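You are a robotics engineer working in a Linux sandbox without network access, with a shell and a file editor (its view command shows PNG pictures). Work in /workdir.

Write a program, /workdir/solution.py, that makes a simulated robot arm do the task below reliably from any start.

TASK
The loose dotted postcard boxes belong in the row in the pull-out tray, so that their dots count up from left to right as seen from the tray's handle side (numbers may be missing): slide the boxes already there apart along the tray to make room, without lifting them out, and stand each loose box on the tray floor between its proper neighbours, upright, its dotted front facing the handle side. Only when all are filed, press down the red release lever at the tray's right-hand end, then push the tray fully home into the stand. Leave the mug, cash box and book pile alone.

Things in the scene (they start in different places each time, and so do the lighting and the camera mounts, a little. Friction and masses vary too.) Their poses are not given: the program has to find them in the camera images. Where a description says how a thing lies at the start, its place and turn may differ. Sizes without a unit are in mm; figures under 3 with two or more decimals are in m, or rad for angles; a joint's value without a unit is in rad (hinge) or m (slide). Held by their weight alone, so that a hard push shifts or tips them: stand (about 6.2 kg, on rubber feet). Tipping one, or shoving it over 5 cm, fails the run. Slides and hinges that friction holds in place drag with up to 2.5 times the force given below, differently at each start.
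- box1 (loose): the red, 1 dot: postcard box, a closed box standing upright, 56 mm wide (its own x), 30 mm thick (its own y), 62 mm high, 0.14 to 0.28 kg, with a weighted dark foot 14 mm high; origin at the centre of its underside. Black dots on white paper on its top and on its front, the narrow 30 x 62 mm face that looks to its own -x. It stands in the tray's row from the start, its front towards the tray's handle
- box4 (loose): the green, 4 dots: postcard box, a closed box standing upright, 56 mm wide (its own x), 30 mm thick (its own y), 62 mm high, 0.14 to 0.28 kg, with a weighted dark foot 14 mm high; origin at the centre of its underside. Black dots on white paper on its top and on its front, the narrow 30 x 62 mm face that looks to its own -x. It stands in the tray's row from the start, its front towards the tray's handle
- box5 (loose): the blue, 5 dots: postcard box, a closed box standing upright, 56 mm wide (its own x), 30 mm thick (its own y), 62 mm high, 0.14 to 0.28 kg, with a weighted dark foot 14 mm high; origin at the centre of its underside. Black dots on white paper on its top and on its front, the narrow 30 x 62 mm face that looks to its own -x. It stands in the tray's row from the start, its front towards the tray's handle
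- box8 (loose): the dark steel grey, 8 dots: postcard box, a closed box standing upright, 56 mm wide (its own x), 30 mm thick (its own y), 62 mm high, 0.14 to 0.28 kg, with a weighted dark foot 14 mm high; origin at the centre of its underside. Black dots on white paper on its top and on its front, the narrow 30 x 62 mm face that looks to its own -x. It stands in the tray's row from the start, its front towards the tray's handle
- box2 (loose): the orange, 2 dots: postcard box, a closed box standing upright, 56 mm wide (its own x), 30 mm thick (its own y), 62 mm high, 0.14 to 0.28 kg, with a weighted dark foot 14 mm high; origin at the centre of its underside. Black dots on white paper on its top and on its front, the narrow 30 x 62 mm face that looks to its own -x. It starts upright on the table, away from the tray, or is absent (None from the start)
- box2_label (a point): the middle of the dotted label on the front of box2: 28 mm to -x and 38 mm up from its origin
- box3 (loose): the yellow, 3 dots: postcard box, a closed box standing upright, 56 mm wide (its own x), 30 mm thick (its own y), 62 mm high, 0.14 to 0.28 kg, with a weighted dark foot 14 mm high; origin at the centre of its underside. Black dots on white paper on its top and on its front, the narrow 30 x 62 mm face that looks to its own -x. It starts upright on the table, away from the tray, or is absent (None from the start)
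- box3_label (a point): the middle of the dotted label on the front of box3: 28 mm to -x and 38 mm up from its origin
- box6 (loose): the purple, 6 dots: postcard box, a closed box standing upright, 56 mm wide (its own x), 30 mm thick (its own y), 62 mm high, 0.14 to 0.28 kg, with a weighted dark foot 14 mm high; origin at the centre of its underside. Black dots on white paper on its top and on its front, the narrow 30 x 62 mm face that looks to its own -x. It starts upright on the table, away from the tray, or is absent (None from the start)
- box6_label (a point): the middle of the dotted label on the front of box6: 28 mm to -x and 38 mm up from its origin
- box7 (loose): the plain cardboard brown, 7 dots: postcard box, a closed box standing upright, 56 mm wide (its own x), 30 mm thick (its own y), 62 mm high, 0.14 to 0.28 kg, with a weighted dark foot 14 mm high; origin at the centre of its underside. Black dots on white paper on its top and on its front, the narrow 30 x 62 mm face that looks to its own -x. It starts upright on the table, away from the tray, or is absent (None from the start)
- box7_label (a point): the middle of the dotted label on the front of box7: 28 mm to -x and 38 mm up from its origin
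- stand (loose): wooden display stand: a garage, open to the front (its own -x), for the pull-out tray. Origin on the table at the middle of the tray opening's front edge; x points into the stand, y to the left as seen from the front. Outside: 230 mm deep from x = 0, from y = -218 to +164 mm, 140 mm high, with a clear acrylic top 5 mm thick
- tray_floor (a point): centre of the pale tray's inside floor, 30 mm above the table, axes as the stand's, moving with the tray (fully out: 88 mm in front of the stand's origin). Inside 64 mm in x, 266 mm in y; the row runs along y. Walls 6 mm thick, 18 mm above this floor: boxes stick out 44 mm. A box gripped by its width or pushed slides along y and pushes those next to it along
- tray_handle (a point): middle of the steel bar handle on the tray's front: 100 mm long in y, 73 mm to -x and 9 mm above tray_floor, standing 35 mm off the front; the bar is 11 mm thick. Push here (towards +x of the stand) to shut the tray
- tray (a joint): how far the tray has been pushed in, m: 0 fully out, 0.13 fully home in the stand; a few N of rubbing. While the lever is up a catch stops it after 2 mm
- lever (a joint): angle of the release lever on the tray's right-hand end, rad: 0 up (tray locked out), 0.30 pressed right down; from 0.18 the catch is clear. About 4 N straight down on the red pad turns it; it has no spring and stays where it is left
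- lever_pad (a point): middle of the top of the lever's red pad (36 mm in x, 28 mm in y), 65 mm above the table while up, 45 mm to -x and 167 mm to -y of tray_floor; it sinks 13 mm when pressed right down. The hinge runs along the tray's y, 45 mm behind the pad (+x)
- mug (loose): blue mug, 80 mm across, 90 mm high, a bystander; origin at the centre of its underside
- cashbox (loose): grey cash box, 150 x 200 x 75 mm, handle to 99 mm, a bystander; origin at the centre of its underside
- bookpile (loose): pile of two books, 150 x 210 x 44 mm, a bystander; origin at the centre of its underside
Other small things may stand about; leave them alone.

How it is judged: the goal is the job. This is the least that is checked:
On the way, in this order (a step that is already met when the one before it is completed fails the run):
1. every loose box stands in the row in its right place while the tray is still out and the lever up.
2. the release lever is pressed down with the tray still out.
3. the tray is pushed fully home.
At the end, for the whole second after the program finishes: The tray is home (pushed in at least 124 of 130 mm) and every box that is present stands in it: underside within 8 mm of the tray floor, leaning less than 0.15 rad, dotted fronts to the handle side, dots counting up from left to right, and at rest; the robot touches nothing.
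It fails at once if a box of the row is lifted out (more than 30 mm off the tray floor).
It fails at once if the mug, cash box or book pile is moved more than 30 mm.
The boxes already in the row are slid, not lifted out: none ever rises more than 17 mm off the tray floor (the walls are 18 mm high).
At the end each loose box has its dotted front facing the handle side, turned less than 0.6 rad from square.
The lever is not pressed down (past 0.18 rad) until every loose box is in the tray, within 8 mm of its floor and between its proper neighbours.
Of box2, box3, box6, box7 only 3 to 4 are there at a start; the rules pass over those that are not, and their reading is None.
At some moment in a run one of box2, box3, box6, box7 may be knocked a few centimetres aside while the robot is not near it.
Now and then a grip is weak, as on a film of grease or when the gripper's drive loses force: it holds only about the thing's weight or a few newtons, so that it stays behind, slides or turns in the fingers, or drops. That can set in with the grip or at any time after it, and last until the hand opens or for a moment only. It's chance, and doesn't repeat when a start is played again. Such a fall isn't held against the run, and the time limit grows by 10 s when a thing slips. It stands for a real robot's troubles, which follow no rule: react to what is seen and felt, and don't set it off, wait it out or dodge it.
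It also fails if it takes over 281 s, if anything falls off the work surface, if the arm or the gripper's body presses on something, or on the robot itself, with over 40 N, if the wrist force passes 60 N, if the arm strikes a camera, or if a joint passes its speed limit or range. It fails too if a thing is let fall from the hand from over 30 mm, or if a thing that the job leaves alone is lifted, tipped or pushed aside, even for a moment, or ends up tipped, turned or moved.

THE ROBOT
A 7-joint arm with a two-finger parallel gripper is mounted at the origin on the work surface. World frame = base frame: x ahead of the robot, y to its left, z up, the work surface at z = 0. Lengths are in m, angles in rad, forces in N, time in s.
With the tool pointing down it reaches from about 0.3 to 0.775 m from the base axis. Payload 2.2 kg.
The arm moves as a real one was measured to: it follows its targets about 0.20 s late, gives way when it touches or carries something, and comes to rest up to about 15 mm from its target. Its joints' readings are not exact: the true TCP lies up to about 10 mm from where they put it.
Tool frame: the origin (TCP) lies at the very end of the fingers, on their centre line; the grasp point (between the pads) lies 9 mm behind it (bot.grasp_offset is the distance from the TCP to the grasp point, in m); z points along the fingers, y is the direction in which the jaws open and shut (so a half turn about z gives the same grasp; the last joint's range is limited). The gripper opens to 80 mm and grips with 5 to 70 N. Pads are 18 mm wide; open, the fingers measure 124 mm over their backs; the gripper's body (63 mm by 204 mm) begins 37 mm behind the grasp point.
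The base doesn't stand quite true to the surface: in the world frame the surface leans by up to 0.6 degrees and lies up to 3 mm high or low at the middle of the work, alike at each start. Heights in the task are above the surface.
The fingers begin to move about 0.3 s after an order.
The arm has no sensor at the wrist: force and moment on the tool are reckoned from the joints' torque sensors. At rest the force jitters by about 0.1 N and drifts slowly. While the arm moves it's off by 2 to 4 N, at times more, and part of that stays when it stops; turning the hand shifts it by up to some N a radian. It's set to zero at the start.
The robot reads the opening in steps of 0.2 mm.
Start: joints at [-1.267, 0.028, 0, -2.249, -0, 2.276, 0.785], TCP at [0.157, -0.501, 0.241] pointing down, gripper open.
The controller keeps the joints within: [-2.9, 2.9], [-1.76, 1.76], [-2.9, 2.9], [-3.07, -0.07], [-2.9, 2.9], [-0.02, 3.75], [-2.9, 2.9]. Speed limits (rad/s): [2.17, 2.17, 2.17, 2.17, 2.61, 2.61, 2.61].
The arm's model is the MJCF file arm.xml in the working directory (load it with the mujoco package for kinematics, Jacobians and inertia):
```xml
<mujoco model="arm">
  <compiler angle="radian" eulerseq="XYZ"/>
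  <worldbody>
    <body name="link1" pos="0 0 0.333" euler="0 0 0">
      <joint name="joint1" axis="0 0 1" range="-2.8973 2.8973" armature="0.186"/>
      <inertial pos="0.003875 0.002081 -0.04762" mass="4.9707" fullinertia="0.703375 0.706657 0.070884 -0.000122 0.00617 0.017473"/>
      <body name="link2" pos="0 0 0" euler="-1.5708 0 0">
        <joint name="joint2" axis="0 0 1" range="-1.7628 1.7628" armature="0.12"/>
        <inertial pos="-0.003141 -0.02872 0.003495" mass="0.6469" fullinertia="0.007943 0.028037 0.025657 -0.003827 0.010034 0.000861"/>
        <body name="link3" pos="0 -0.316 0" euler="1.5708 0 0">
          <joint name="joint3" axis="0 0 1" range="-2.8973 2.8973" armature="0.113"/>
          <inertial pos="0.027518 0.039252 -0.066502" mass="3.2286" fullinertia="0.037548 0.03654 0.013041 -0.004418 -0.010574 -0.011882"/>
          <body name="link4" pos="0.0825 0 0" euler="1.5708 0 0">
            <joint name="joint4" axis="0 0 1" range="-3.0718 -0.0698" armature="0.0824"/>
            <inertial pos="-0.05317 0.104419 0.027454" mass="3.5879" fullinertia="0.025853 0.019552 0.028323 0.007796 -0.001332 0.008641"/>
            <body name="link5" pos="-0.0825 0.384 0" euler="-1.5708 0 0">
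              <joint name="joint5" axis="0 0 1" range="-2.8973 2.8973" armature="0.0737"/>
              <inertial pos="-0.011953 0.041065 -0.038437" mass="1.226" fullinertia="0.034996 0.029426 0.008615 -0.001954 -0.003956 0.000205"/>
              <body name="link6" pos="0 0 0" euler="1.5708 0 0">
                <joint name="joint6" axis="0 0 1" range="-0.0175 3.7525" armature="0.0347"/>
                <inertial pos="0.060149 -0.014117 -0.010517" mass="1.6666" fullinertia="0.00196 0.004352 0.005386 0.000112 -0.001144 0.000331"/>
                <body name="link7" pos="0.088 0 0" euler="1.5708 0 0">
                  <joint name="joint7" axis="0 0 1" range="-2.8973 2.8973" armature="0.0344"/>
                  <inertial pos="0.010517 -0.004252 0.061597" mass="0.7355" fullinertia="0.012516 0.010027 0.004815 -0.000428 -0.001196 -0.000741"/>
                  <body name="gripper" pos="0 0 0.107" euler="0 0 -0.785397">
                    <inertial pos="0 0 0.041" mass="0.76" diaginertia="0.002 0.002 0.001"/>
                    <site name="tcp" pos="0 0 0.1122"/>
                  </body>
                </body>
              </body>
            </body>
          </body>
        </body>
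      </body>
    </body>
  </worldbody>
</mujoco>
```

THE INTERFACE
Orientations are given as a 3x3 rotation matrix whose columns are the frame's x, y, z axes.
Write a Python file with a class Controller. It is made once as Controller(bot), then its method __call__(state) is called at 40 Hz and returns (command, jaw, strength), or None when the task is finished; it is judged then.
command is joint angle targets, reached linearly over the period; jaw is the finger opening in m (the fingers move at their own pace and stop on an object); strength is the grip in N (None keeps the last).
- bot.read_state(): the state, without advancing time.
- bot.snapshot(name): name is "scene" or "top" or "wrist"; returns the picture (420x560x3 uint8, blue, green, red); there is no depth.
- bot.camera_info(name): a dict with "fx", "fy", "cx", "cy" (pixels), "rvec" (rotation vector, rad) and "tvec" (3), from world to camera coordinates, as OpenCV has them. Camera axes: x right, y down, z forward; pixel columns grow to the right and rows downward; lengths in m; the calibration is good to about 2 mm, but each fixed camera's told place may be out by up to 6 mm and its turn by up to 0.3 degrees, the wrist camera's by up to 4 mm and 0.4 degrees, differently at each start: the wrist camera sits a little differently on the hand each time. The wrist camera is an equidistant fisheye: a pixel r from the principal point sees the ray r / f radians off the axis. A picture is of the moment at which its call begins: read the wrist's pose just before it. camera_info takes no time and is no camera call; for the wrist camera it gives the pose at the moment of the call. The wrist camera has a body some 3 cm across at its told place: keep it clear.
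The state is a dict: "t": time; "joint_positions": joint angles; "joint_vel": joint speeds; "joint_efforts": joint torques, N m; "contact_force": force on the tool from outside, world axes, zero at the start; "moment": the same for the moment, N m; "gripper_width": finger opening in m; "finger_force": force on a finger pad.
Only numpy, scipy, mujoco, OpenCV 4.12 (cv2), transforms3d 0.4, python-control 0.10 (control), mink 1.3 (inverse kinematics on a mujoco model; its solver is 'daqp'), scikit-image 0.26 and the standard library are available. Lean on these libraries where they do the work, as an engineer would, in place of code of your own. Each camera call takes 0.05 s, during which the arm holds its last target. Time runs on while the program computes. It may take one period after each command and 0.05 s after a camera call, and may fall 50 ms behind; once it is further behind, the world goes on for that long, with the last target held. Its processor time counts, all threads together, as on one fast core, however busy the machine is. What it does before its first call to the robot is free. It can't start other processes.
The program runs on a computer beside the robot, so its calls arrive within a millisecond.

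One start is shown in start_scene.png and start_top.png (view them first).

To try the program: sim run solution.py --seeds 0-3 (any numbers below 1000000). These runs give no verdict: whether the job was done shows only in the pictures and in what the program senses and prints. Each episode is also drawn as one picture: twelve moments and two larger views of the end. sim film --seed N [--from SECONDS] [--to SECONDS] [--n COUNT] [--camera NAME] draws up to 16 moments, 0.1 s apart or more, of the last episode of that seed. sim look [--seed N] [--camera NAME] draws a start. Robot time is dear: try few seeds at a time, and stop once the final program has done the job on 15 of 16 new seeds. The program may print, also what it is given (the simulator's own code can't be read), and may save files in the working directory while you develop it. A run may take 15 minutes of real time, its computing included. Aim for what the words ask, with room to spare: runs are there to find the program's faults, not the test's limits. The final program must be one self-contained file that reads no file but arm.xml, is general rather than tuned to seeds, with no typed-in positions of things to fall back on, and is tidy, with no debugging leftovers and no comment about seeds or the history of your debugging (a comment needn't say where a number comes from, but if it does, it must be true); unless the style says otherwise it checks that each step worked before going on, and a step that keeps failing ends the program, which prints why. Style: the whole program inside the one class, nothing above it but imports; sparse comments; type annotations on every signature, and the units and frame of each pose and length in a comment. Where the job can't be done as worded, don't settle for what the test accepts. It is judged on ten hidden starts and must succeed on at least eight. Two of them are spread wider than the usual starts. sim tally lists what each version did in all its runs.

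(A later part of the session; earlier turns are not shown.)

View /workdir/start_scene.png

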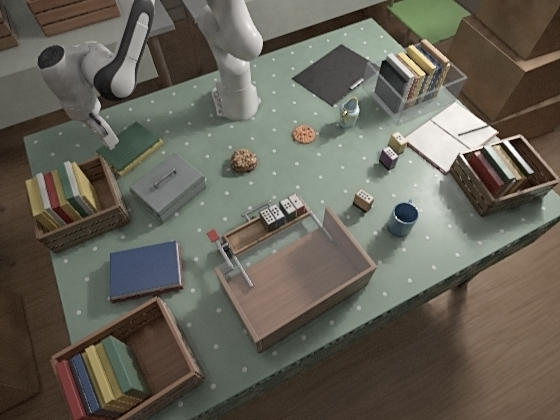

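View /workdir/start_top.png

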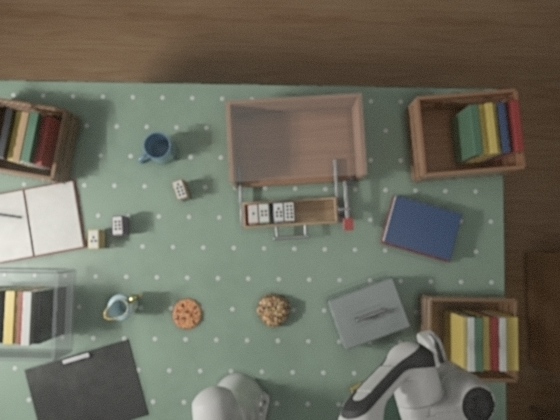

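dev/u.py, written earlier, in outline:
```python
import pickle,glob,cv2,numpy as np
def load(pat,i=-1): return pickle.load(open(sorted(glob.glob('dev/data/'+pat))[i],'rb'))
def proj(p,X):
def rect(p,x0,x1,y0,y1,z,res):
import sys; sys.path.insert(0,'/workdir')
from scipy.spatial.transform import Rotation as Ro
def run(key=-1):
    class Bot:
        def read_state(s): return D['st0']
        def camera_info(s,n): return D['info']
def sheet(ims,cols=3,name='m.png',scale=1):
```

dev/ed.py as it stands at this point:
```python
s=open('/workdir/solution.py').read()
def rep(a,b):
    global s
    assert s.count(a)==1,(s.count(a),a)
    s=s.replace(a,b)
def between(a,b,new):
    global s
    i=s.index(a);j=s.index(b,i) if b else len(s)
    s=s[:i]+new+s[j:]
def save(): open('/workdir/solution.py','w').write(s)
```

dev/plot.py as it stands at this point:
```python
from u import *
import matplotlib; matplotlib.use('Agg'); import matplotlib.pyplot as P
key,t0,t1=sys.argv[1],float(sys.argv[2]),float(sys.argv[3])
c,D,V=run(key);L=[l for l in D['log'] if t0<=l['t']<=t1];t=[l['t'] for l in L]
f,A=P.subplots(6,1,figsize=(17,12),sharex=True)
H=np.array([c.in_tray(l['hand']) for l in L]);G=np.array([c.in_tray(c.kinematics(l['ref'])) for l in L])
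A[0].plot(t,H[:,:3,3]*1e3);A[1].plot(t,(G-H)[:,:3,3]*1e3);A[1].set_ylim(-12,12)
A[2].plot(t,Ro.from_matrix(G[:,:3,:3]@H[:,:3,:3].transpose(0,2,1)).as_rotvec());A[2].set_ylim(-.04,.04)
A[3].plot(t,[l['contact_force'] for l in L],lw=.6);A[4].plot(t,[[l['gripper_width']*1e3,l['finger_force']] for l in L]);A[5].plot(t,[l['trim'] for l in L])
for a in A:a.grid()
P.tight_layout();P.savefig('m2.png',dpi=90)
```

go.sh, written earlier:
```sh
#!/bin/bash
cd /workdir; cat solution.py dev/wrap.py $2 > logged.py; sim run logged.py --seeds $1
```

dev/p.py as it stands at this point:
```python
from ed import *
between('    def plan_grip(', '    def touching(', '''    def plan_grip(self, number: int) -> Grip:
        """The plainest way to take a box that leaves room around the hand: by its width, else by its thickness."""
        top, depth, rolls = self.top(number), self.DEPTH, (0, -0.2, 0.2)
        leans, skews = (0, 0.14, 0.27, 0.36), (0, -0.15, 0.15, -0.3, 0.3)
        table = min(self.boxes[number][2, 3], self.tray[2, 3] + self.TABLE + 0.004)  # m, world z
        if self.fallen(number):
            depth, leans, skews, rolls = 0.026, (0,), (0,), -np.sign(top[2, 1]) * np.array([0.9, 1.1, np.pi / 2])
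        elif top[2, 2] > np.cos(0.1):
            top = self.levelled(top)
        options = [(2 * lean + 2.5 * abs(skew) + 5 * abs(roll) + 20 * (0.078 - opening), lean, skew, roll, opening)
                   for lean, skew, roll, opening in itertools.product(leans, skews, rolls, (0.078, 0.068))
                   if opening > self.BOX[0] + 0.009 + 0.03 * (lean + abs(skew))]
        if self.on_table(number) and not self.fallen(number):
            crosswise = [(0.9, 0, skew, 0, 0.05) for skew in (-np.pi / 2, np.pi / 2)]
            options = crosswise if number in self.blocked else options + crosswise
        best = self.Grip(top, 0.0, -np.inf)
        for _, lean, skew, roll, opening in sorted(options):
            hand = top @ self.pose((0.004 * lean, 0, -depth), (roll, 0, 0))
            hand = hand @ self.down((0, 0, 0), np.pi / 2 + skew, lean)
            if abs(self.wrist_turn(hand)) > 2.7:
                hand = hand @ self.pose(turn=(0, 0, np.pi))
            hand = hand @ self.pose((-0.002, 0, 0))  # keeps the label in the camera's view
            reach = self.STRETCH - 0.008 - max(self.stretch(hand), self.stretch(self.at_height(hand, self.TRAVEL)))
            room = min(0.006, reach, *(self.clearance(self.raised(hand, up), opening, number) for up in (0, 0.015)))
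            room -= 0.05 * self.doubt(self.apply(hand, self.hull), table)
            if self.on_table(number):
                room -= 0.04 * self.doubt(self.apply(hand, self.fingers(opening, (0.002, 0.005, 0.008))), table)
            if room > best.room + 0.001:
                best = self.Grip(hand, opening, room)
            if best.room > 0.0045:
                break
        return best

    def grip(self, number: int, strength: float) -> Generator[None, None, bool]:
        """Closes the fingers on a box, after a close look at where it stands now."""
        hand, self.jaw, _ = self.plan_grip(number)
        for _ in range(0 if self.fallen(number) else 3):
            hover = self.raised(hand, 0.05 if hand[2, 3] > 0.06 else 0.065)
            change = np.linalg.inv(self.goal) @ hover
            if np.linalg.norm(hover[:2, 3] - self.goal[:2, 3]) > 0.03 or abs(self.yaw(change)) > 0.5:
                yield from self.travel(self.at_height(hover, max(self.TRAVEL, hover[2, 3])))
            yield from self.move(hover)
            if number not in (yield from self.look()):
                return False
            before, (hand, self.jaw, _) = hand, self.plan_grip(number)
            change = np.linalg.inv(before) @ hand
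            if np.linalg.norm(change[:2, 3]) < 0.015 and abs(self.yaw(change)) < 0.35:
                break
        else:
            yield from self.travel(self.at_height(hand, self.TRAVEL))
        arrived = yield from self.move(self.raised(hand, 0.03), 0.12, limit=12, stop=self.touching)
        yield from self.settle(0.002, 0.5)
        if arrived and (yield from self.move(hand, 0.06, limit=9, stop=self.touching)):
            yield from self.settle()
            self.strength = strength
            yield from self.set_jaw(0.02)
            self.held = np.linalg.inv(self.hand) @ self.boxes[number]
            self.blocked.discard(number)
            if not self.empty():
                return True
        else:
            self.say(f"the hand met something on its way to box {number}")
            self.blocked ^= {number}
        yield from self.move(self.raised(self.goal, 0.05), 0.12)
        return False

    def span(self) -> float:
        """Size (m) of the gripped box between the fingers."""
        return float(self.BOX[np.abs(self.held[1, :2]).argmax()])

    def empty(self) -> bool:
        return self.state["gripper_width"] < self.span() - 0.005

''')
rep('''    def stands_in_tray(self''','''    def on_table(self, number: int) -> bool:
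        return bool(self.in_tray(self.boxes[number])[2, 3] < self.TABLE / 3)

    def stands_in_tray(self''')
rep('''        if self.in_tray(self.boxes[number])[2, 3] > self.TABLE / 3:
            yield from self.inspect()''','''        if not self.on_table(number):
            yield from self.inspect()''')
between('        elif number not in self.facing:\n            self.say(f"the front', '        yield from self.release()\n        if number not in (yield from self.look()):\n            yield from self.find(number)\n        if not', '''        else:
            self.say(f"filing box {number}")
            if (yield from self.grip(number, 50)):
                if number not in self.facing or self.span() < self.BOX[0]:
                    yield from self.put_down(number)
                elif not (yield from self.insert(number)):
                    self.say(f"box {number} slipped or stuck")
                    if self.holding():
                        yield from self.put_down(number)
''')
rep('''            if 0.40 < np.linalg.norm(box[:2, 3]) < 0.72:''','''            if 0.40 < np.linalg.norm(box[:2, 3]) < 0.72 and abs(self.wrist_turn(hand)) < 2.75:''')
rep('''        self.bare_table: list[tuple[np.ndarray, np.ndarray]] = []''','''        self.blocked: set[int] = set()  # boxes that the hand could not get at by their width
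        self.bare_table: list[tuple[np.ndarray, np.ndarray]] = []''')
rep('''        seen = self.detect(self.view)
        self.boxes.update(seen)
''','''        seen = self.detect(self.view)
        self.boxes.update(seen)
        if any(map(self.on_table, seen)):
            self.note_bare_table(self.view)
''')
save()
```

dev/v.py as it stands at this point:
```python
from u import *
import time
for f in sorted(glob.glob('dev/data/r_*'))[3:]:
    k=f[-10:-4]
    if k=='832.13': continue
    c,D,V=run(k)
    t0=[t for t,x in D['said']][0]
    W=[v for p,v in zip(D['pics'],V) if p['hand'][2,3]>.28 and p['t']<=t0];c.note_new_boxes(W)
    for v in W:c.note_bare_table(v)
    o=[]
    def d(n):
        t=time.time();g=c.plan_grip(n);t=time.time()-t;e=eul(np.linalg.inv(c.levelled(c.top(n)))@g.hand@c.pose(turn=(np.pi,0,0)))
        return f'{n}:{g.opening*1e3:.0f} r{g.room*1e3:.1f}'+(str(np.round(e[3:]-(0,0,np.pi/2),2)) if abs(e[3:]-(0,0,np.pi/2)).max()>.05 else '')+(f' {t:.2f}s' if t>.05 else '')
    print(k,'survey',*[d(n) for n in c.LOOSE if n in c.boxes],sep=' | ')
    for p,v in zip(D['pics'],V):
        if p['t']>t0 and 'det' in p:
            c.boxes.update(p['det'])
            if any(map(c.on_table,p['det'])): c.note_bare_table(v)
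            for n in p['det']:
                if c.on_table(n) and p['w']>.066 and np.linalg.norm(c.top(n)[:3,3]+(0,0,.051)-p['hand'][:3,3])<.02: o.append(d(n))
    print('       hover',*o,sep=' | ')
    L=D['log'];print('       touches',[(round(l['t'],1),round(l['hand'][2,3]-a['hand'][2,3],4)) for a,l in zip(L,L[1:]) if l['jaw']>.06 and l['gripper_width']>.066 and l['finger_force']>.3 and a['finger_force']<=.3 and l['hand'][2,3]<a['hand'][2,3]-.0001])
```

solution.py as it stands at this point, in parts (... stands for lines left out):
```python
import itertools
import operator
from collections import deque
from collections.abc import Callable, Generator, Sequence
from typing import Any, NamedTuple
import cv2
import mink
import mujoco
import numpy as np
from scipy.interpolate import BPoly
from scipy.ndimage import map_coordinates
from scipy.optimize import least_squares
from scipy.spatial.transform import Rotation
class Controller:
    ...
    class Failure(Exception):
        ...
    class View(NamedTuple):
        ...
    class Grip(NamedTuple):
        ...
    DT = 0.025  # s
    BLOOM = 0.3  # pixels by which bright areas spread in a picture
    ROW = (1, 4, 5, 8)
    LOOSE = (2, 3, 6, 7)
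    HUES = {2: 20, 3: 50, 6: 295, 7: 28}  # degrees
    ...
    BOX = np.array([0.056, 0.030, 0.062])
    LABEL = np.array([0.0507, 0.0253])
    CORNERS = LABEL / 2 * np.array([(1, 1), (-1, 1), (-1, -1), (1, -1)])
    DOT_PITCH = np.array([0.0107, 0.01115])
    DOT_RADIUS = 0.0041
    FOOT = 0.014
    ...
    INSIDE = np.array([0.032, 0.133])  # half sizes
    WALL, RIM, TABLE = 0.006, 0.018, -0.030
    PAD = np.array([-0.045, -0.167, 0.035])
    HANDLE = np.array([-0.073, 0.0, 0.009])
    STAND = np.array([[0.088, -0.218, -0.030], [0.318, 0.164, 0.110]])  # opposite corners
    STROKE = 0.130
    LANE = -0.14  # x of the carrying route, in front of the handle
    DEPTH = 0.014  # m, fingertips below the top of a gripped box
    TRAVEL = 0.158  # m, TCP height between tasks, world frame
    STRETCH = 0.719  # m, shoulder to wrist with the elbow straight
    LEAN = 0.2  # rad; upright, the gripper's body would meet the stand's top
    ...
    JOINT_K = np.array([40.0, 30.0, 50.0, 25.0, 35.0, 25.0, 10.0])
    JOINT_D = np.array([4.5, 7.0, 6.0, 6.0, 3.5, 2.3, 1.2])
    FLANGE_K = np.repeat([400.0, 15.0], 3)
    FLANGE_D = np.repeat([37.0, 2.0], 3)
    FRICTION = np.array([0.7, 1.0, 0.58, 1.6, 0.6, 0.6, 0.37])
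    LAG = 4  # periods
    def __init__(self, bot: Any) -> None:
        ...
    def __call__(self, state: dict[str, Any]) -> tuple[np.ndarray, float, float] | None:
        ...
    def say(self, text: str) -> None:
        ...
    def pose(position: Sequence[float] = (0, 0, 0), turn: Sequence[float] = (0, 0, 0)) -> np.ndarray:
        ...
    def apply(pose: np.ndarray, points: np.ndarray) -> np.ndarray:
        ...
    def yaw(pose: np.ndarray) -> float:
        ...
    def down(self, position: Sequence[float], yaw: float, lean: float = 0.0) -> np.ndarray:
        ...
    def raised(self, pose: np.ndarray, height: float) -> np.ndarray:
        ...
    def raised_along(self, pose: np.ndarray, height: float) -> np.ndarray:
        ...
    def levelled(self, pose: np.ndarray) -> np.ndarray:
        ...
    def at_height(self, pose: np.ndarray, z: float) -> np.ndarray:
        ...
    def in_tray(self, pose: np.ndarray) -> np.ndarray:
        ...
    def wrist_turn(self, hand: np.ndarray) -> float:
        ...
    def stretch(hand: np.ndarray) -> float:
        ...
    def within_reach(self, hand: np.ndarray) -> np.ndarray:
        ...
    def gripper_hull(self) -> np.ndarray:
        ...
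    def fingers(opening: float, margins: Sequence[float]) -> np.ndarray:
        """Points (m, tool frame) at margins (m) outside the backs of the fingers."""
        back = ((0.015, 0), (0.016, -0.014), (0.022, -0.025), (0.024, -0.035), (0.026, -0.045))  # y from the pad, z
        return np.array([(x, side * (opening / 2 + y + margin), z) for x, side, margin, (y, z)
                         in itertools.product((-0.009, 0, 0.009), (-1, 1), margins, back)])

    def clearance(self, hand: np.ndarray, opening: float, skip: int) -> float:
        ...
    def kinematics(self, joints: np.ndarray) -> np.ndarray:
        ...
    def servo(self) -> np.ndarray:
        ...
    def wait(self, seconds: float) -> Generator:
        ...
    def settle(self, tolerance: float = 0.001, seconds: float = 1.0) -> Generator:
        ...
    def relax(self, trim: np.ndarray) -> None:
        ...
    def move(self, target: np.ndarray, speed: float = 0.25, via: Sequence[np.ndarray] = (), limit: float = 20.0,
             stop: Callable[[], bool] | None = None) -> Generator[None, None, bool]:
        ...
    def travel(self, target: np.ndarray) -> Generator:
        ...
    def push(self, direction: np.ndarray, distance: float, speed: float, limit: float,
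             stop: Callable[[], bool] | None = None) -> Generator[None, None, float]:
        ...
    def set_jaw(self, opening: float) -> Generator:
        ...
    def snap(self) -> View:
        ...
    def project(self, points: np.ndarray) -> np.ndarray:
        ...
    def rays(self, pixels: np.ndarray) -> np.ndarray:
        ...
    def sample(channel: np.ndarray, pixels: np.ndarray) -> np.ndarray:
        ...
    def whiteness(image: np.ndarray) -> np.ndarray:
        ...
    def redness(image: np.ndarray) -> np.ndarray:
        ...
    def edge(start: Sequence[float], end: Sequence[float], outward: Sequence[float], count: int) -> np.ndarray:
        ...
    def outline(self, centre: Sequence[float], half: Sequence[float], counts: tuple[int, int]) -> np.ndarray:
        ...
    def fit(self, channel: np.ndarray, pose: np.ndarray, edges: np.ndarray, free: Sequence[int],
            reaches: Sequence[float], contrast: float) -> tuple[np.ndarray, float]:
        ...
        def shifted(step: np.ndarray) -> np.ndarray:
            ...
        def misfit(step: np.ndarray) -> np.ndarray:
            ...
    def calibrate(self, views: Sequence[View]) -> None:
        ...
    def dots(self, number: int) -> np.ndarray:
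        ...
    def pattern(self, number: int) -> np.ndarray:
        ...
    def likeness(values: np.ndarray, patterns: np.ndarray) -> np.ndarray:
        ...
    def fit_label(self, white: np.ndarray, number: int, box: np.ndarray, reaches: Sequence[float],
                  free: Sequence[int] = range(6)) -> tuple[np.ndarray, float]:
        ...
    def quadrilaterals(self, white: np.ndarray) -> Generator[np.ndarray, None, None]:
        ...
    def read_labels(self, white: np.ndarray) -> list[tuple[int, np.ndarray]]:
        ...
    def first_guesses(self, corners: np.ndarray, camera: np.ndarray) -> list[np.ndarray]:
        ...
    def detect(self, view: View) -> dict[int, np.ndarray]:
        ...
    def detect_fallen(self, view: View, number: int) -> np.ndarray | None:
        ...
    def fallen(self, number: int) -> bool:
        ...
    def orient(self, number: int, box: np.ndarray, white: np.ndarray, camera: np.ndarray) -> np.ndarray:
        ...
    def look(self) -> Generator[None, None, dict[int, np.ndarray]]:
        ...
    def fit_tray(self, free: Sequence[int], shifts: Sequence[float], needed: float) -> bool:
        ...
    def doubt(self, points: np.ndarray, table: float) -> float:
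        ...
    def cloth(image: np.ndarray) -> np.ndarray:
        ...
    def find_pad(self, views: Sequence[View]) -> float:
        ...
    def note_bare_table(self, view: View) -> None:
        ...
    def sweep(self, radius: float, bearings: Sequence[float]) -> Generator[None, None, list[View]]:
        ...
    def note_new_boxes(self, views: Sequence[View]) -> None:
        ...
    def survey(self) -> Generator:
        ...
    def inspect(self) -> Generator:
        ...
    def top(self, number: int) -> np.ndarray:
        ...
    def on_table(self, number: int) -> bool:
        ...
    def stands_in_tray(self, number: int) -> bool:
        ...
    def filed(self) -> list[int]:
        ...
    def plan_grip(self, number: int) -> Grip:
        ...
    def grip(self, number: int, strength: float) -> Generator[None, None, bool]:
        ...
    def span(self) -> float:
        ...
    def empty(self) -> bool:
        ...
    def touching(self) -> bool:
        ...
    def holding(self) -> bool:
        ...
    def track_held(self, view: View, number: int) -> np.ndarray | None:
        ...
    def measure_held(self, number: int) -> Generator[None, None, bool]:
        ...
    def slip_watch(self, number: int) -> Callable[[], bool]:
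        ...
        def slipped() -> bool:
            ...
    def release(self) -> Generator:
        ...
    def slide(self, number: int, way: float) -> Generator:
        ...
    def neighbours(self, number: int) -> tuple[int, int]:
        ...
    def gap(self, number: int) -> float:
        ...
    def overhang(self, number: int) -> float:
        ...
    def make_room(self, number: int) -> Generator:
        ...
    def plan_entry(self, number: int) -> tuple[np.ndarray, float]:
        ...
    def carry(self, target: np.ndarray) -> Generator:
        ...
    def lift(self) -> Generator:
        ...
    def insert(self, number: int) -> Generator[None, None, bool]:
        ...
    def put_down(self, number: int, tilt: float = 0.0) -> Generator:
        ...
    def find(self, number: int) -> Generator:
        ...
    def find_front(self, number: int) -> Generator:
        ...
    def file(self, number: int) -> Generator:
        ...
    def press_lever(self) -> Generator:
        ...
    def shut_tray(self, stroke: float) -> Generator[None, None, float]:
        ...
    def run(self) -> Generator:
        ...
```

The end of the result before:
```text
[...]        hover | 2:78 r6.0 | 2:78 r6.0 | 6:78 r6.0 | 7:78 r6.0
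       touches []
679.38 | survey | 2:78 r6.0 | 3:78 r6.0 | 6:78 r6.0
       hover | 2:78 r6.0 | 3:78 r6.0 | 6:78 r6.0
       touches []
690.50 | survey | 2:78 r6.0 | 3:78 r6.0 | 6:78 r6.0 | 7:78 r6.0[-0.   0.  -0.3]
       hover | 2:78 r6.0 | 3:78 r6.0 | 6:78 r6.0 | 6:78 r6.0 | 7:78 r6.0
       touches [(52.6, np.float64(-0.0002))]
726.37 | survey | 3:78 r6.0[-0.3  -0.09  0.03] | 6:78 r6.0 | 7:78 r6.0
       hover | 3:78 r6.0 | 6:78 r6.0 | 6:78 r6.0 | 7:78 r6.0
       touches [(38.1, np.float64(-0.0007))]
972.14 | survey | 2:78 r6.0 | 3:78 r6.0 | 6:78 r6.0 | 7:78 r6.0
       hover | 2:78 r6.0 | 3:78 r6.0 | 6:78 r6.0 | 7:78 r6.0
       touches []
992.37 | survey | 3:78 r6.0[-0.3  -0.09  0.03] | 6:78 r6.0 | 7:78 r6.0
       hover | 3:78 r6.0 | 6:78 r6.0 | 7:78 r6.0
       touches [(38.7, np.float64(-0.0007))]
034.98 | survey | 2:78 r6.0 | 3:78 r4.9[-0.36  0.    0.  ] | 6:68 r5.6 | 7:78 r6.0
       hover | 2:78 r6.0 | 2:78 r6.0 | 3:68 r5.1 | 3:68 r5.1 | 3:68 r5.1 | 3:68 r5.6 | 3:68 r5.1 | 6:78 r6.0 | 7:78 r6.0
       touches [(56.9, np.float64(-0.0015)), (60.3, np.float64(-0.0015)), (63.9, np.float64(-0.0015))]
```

```bash
cd /workdir && cat > dev/v.py <<'EOF'
from u import *
c,D,V=run('034.98')
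W=[v for p,v in zip(D['pics'],V) if p['hand'][2,3]>.28 and p['t']<=9];c.note_new_boxes(W)
for v in W:c.note_bare_table(v)
ims=[]
def slices():
    B=c.levelled(c.boxes[3]);B[2,3]=0
    for z in (.06,.073,.083):
        X=np.stack(np.broadcast_arrays(np.arange(.14,-.07,-.0005)[:,None],np.arange(.14,-.14,-.0005)[None],z),-1);P=c.apply(B,X)
        cnt=sum((c.sample(b,c.project(c.apply(np.linalg.inv(cam),P)))>.5).astype(int) for cam,b in c.bare_table)
        im=cv2.cvtColor(np.clip(cnt*40+60*(cnt>0),0,255).astype('u1'),cv2.COLOR_GRAY2BGR)
        for x in (.028,.039,.06,-.028): cv2.line(im,(250,int((.14-x)/.0005)),(310,int((.14-x)/.0005)),(0,0,255))
        ims.append(im)
slices()
for p,v in zip(D['pics'],V):
    if 9<p['t']<56.9 and 'det' in p:
        c.boxes.update(p['det'])
        if any(map(c.on_table,p['det'])): c.note_bare_table(v);last=v;print(p['t'],eul(c.boxes[3]))
slices()
ims+=[last.image,cv2.cvtColor((c.bare_table[-1][1]*255).astype('u1'),cv2.COLOR_GRAY2BGR),cv2.cvtColor((c.bare_table[2][1]*255).astype('u1'),cv2.COLOR_GRAY2BGR)]
sheet(ims,3)
EOF
python dev/v.py
```

View /workdir/m.png

```text
31.025 [605.2812 360.2409  -0.1138   0.       0.      -0.4546]
34.8917 [606.663  359.8036  -1.7245   0.       0.      -0.4563]
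36.9333 [607.9602 359.345   -3.5339   0.       0.      -0.4565]
38.025 [605.37   360.316    0.2923   0.       0.      -0.4547]
41.8667 [606.6913 359.8362  -1.5142   0.       0.      -0.455 ]
55.65 [603.8241 358.1179  -0.8118   0.       0.      -0.4636]
```

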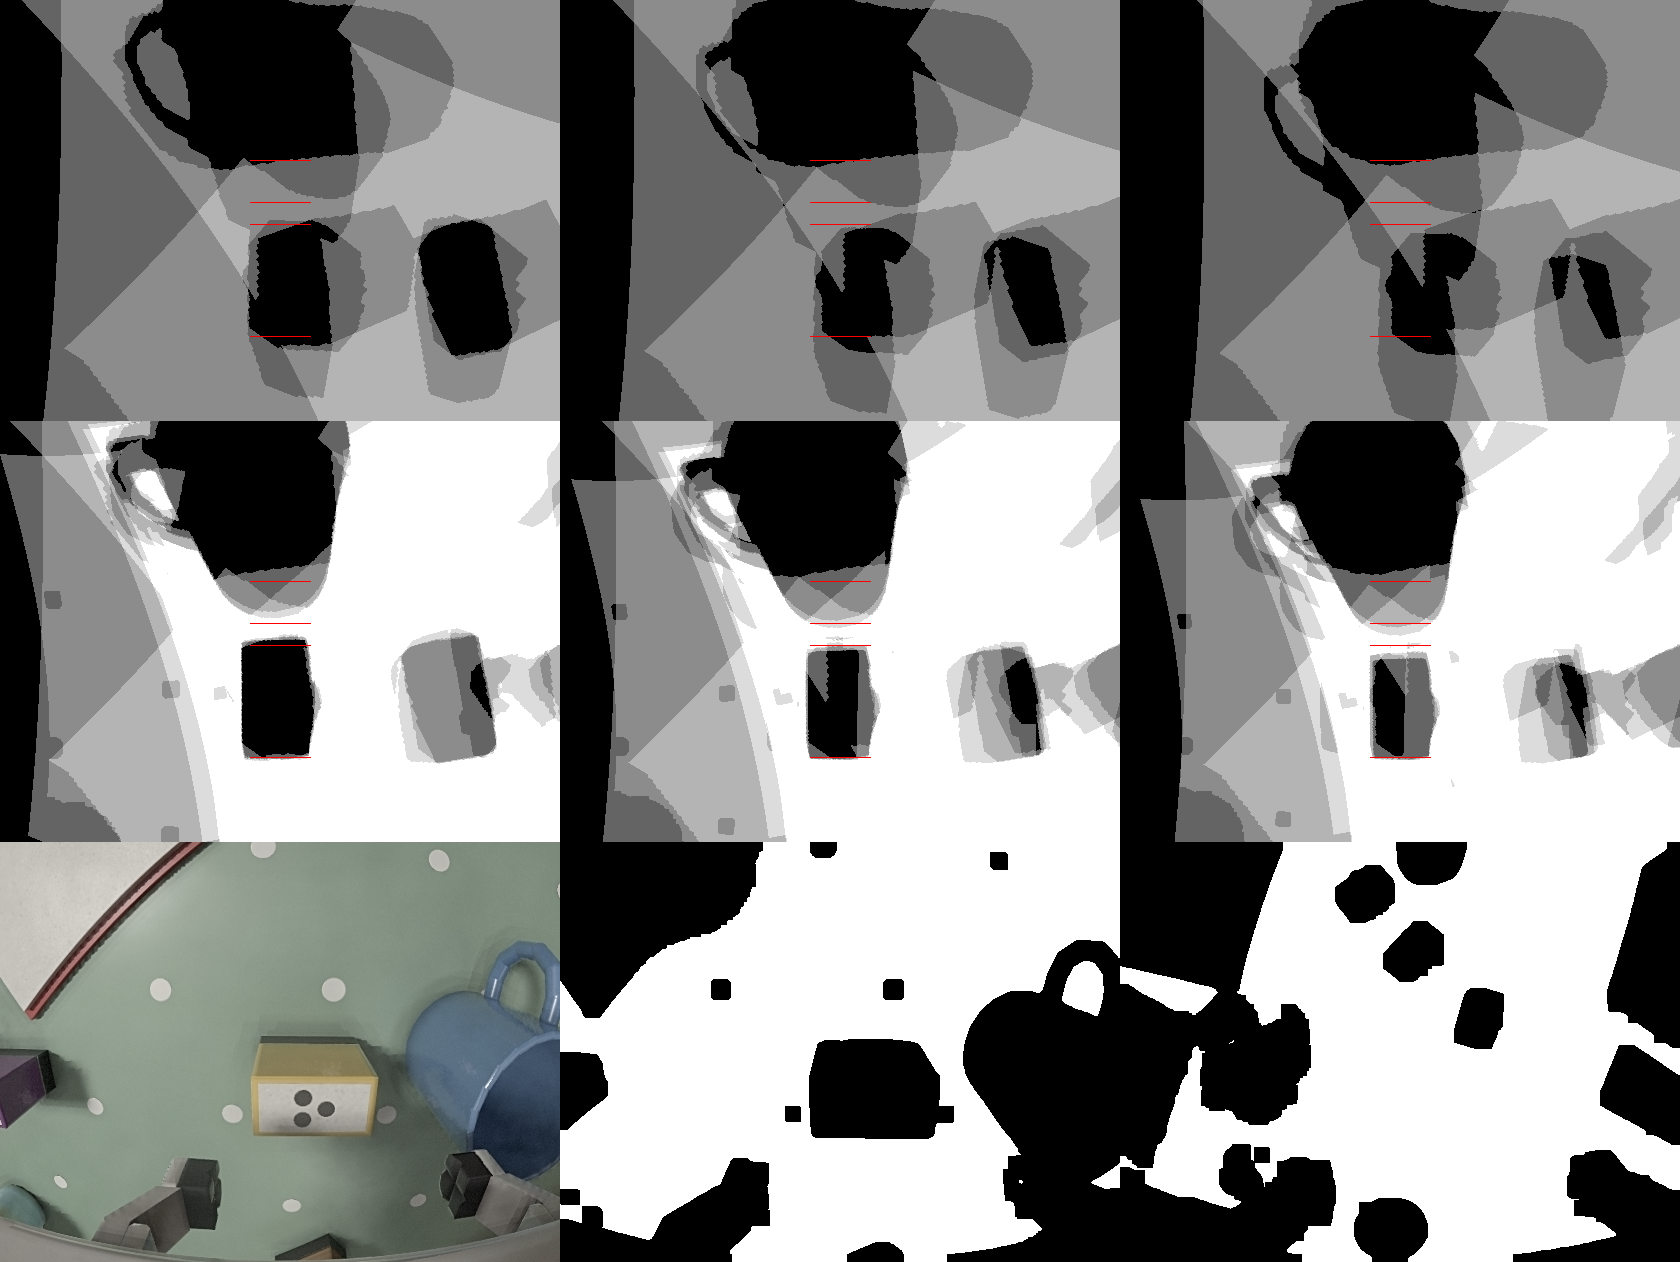

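```bash
cd /workdir && cat > dev/p.py <<'EOF'
from ed import *
rep("(0.002, 0.005, 0.008)","(0.005, 0.009, 0.013)")
rep("(0.024, -0.035), (0.026, -0.045))  # y from the pad, z","(0.024, -0.034), (0.026, -0.042))  # y from the pad, z")
save()
EOF
python dev/p.py; cat > dev/v2.py <<'EOF'
from u import *
import time
for f in sorted(glob.glob('dev/data/r_*'))[3:]:
    k=f[-10:-4]
    if k=='832.13': continue
    c,D,V=run(k)
    t0=[t for t,x in D['said']][0]
    W=[v for p,v in zip(D['pics'],V) if p['hand'][2,3]>.28 and p['t']<=t0];c.note_new_boxes(W)
    for v in W:c.note_bare_table(v)
    o=[]
    def d(n):
        t=time.time();g=c.plan_grip(n);t=time.time()-t;e=eul(np.linalg.inv(c.levelled(c.top(n)))@g.hand@c.pose(turn=(np.pi,0,0)))
        return f'{n}:{g.opening*1e3:.0f} r{g.room*1e3:.1f}'+(str(np.round(e[3:]-(0,0,np.pi/2),2)) if abs(e[3:]-(0,0,np.pi/2)).max()>.05 else '')+(f' {t:.2f}s' if t>.05 else '')
    print(k,'survey',*[d(n) for n in c.LOOSE if n in c.boxes],sep=' | ')
    for p,v in zip(D['pics'],V):
        if p['t']>t0 and 'det' in p:
            c.boxes.update(p['det'])
            if any(map(c.on_table,p['det'])): c.note_bare_table(v)
            for n in p['det']:
                if c.on_table(n) and p['w']>.066 and np.linalg.norm(c.top(n)[:3,3]+(0,0,.051)-p['hand'][:3,3])<.02: o.append(d(n))
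    print('       hover',*o,sep=' | ')
EOF
python dev/v2.py | grep -v -P '^\S* *\|? ?(survey|hover)( \| \d:78 r6.0)*$'; python dev/plot.py 992.37 36 41; python -c "
import sys; sys.path.insert(0,'dev')
from u import *
print(run('992.37')[1]['said'])"
```

View /workdir/m2.png

```text
262.68 | survey | 2:78 r-3.6[-0.36  0.    0.  ] 0.09s | 6:78 r3.9[-0.36 -0.2   0.  ] 0.08s | 7:78 r5.6
       hover | 2:78 r4.7 | 6:78 r5.6 | 7:78 r6.0
278.12 | survey | 2:78 r6.0 | 3:78 r6.0 | 7:78 r5.6
       hover | 2:78 r6.0 | 3:78 r6.0 | 7:78 r6.0 | 7:78 r4.7
308.23 | survey | 2:78 r5.6[-0.14  0.    0.  ] | 3:78 r6.0 | 6:78 r6.0
       hover | 2:78 r5.9[-0.14  0.    0.  ] | 2:78 r6.0[-0.14  0.    0.  ] | 2:78 r6.0[-0.14  0.    0.  ] | 3:78 r5.1[-0.14  0.   -0.  ] | 6:78 r6.0
       hover | 2:78 r6.0 | 2:78 r6.0 | 2:78 r5.7[-0.14  0.    0.  ]
390.14 | survey | 2:78 r6.0 | 3:78 r6.0 | 6:78 r6.0[-0.    0.   -0.15] | 7:78 r6.0
690.50 | survey | 2:78 r6.0 | 3:78 r6.0 | 6:78 r6.0 | 7:78 r6.0[-0.   0.  -0.3]
726.37 | survey | 3:78 r6.0[-0.3  -0.09  0.03] | 6:78 r6.0 | 7:78 r6.0
972.14 | survey | 2:78 r5.6 | 3:78 r6.0 | 6:78 r6.0 | 7:78 r6.0
992.37 | survey | 3:78 r6.0[-0.3  -0.09  0.03] | 6:78 r6.0 | 7:78 r6.0
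034.98 | survey | 2:78 r6.0 | 3:50 r6.0[-0.    0.   -1.57] | 6:78 r6.0[-0.    0.    0.15] | 7:78 r6.0
       hover | 2:78 r6.0 | 2:78 r6.0 | 3:78 r5.0[-0.27  0.    0.  ] | 3:78 r4.6[-0.27 -0.    0.  ] | 3:78 r4.6[-0.27  0.    0.  ] | 3:78 r5.0[-0.27  0.    0.  ] | 3:78 r4.6[-0.27  0.    0.  ] | 6:78 r6.0 | 7:78 r6.0
[(13.175, 'loose boxes: [3, 6, 7]'), (13.175, 'sliding box 4 by -105 mm'), (24.2, 'filing box 3'), (41.9667, 'sliding box 5 by +113 mm'), (54.0417, 'filing box 6'), (71.9417, 'filing box 7'), (89.4333, 'pressing the lever'), (93.9333, 'the pad sank 12 mm'), (93.9333, 'shutting the tray'), (102.6833, 'the tray is 129 mm in'), (104.5333, 'done')]
```

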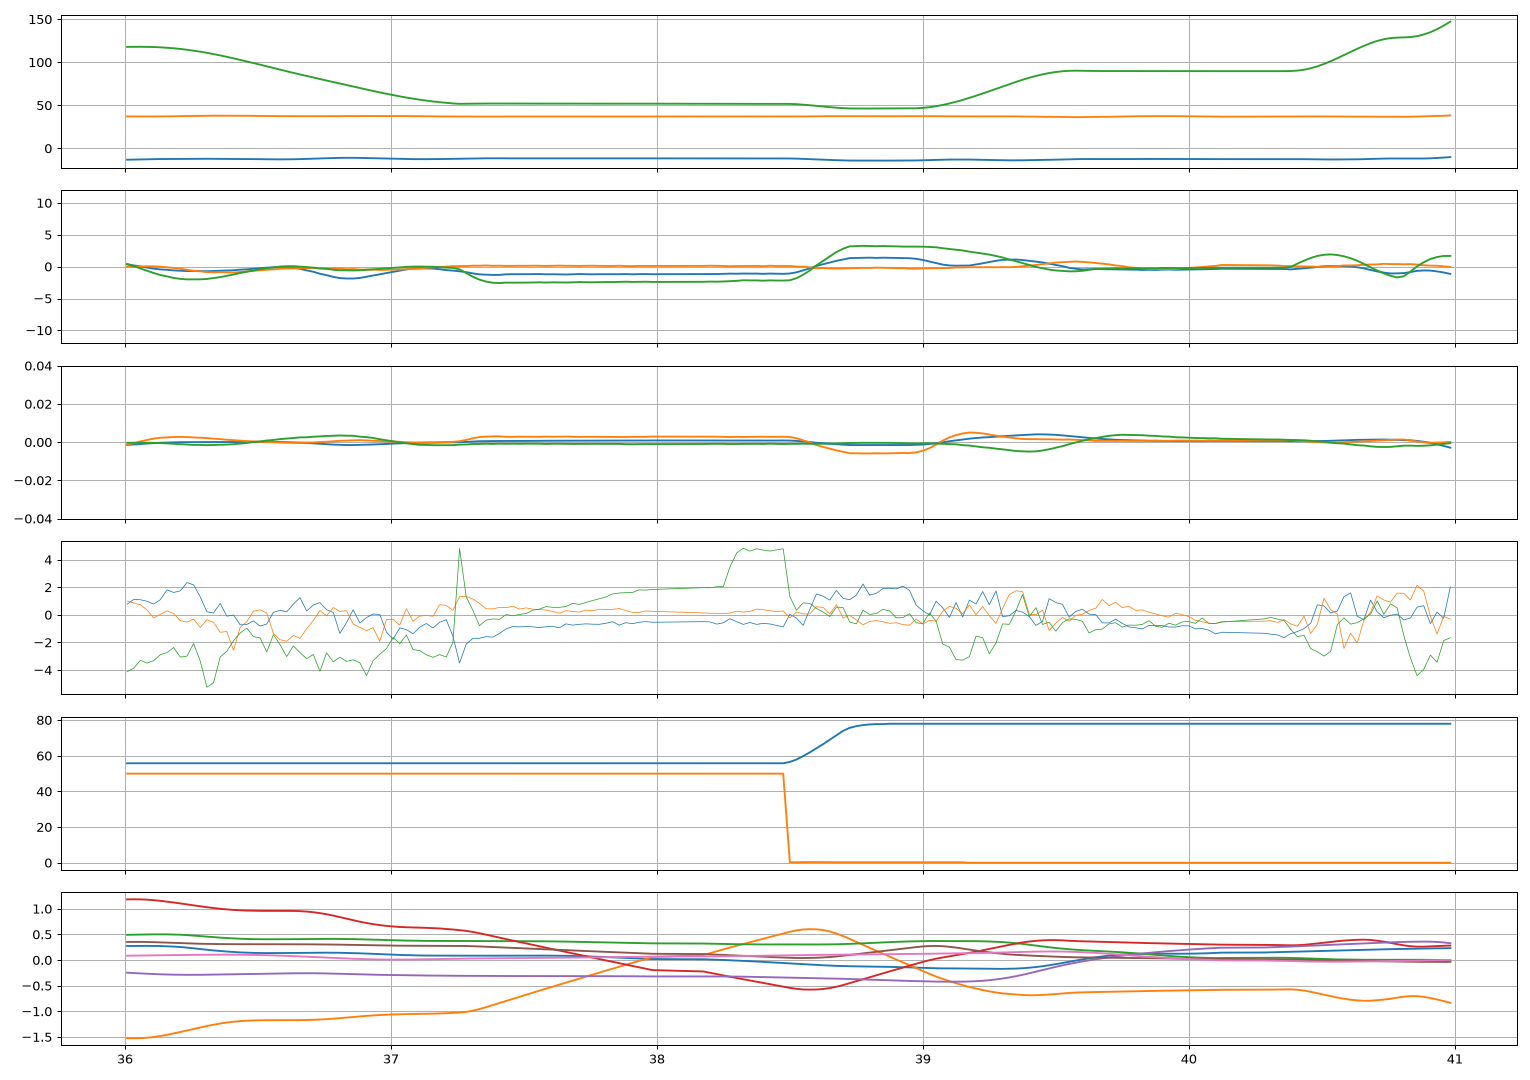

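```bash
cd /workdir && cat > dev/fault2.py <<'EOF'

_B2 = Controller
class Controller(_B2):
    def __init__(s, bot):
        super().__init__(bot); s.blocked={2,3,6,7}
EOF
./go.sh 300,302 ; ./go.sh 27 dev/fault2.py
```

```text
seed 300: ran (109.04 s, 3.99 s of it while the program computed)
  peaks (forces smoothed over 0.04 s; joint_speed as a share of its limit): {'wrist_N': 27.12, 'joint_speed': 0.51}
  printed:
      13.3 s  loose boxes: [2, 6, 7]
      13.3 s  sliding box 4 by -129 mm
      25.2 s  filing box 2
      42.6 s  sliding box 5 by +109 mm
      54.3 s  filing box 6
      74.1 s  filing box 7
      92.4 s  pressing the lever
      96.8 s  the pad sank 13 mm
      96.8 s  shutting the tray
     105.4 s  the tray is 128 mm in
     107.3 s  done
    dev/data/r_1799223440.57.pkl mount [ 1.1 -1.1 -0.4]
seed 302: ran (120.69 s, 4.82 s of it while the program computed)
  peaks (forces smoothed over 0.04 s; joint_speed as a share of its limit): {'wrist_N': 27.22, 'joint_speed': 0.58}
  printed:
       9.0 s  loose boxes: [2, 3, 6, 7]
       9.0 s  sliding box 4 by -78 mm
      19.1 s  filing box 2
      36.8 s  filing box 3
      56.3 s  sliding box 5 by +84 mm
      69.9 s  filing box 6
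      87.6 s  filing box 7
     104.1 s  pressing the lever
     108.4 s  the pad sank 13 mm
     108.4 s  shutting the tray
     117.1 s  the tray is 131 mm in
     118.9 s  done
    dev/data/r_1799223452.00.pkl mount [ 3.7  0.6 -1.3]
seed 300 drawn, picture: /workdir/pics/film_40_300.png
seed 302 drawn, picture: /workdir/pics/film_40_302.png
2 run
seed 27: ran (146.69 s, 5.32 s of it while the program computed)
  peaks (forces smoothed over 0.04 s; joint_speed as a share of its limit): {'wrist_N': 27.15, 'joint_speed': 0.59}
  printed:
      13.3 s  loose boxes: [2, 3, 6]
      13.3 s  sliding box 4 by -125 mm
      25.1 s  filing box 2
      30.4 s  setting box 2 down to take it afresh
      36.5 s  filing box 2
      55.5 s  filing box 3
      60.9 s  setting box 3 down to take it afresh
      67.7 s  looking for box 3
      69.6 s  filing box 3
      86.8 s  sliding box 5 by +81 mm
      97.6 s  filing box 6
     102.9 s  setting box 6 down to take it afresh
     110.2 s  looking for box 6
     112.0 s  filing box 6
     129.4 s  pressing the lever
     134.3 s  the pad sank 13 mm
     134.3 s  shutting the tray
     143.0 s  the tray is 131 mm in
     144.8 s  done
    dev/data/r_1799223634.58.pkl mount [ 0.2 -1.8 -2.7]
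seed 27 drawn, picture: /workdir/pics/film_41_27.png
1 run
```

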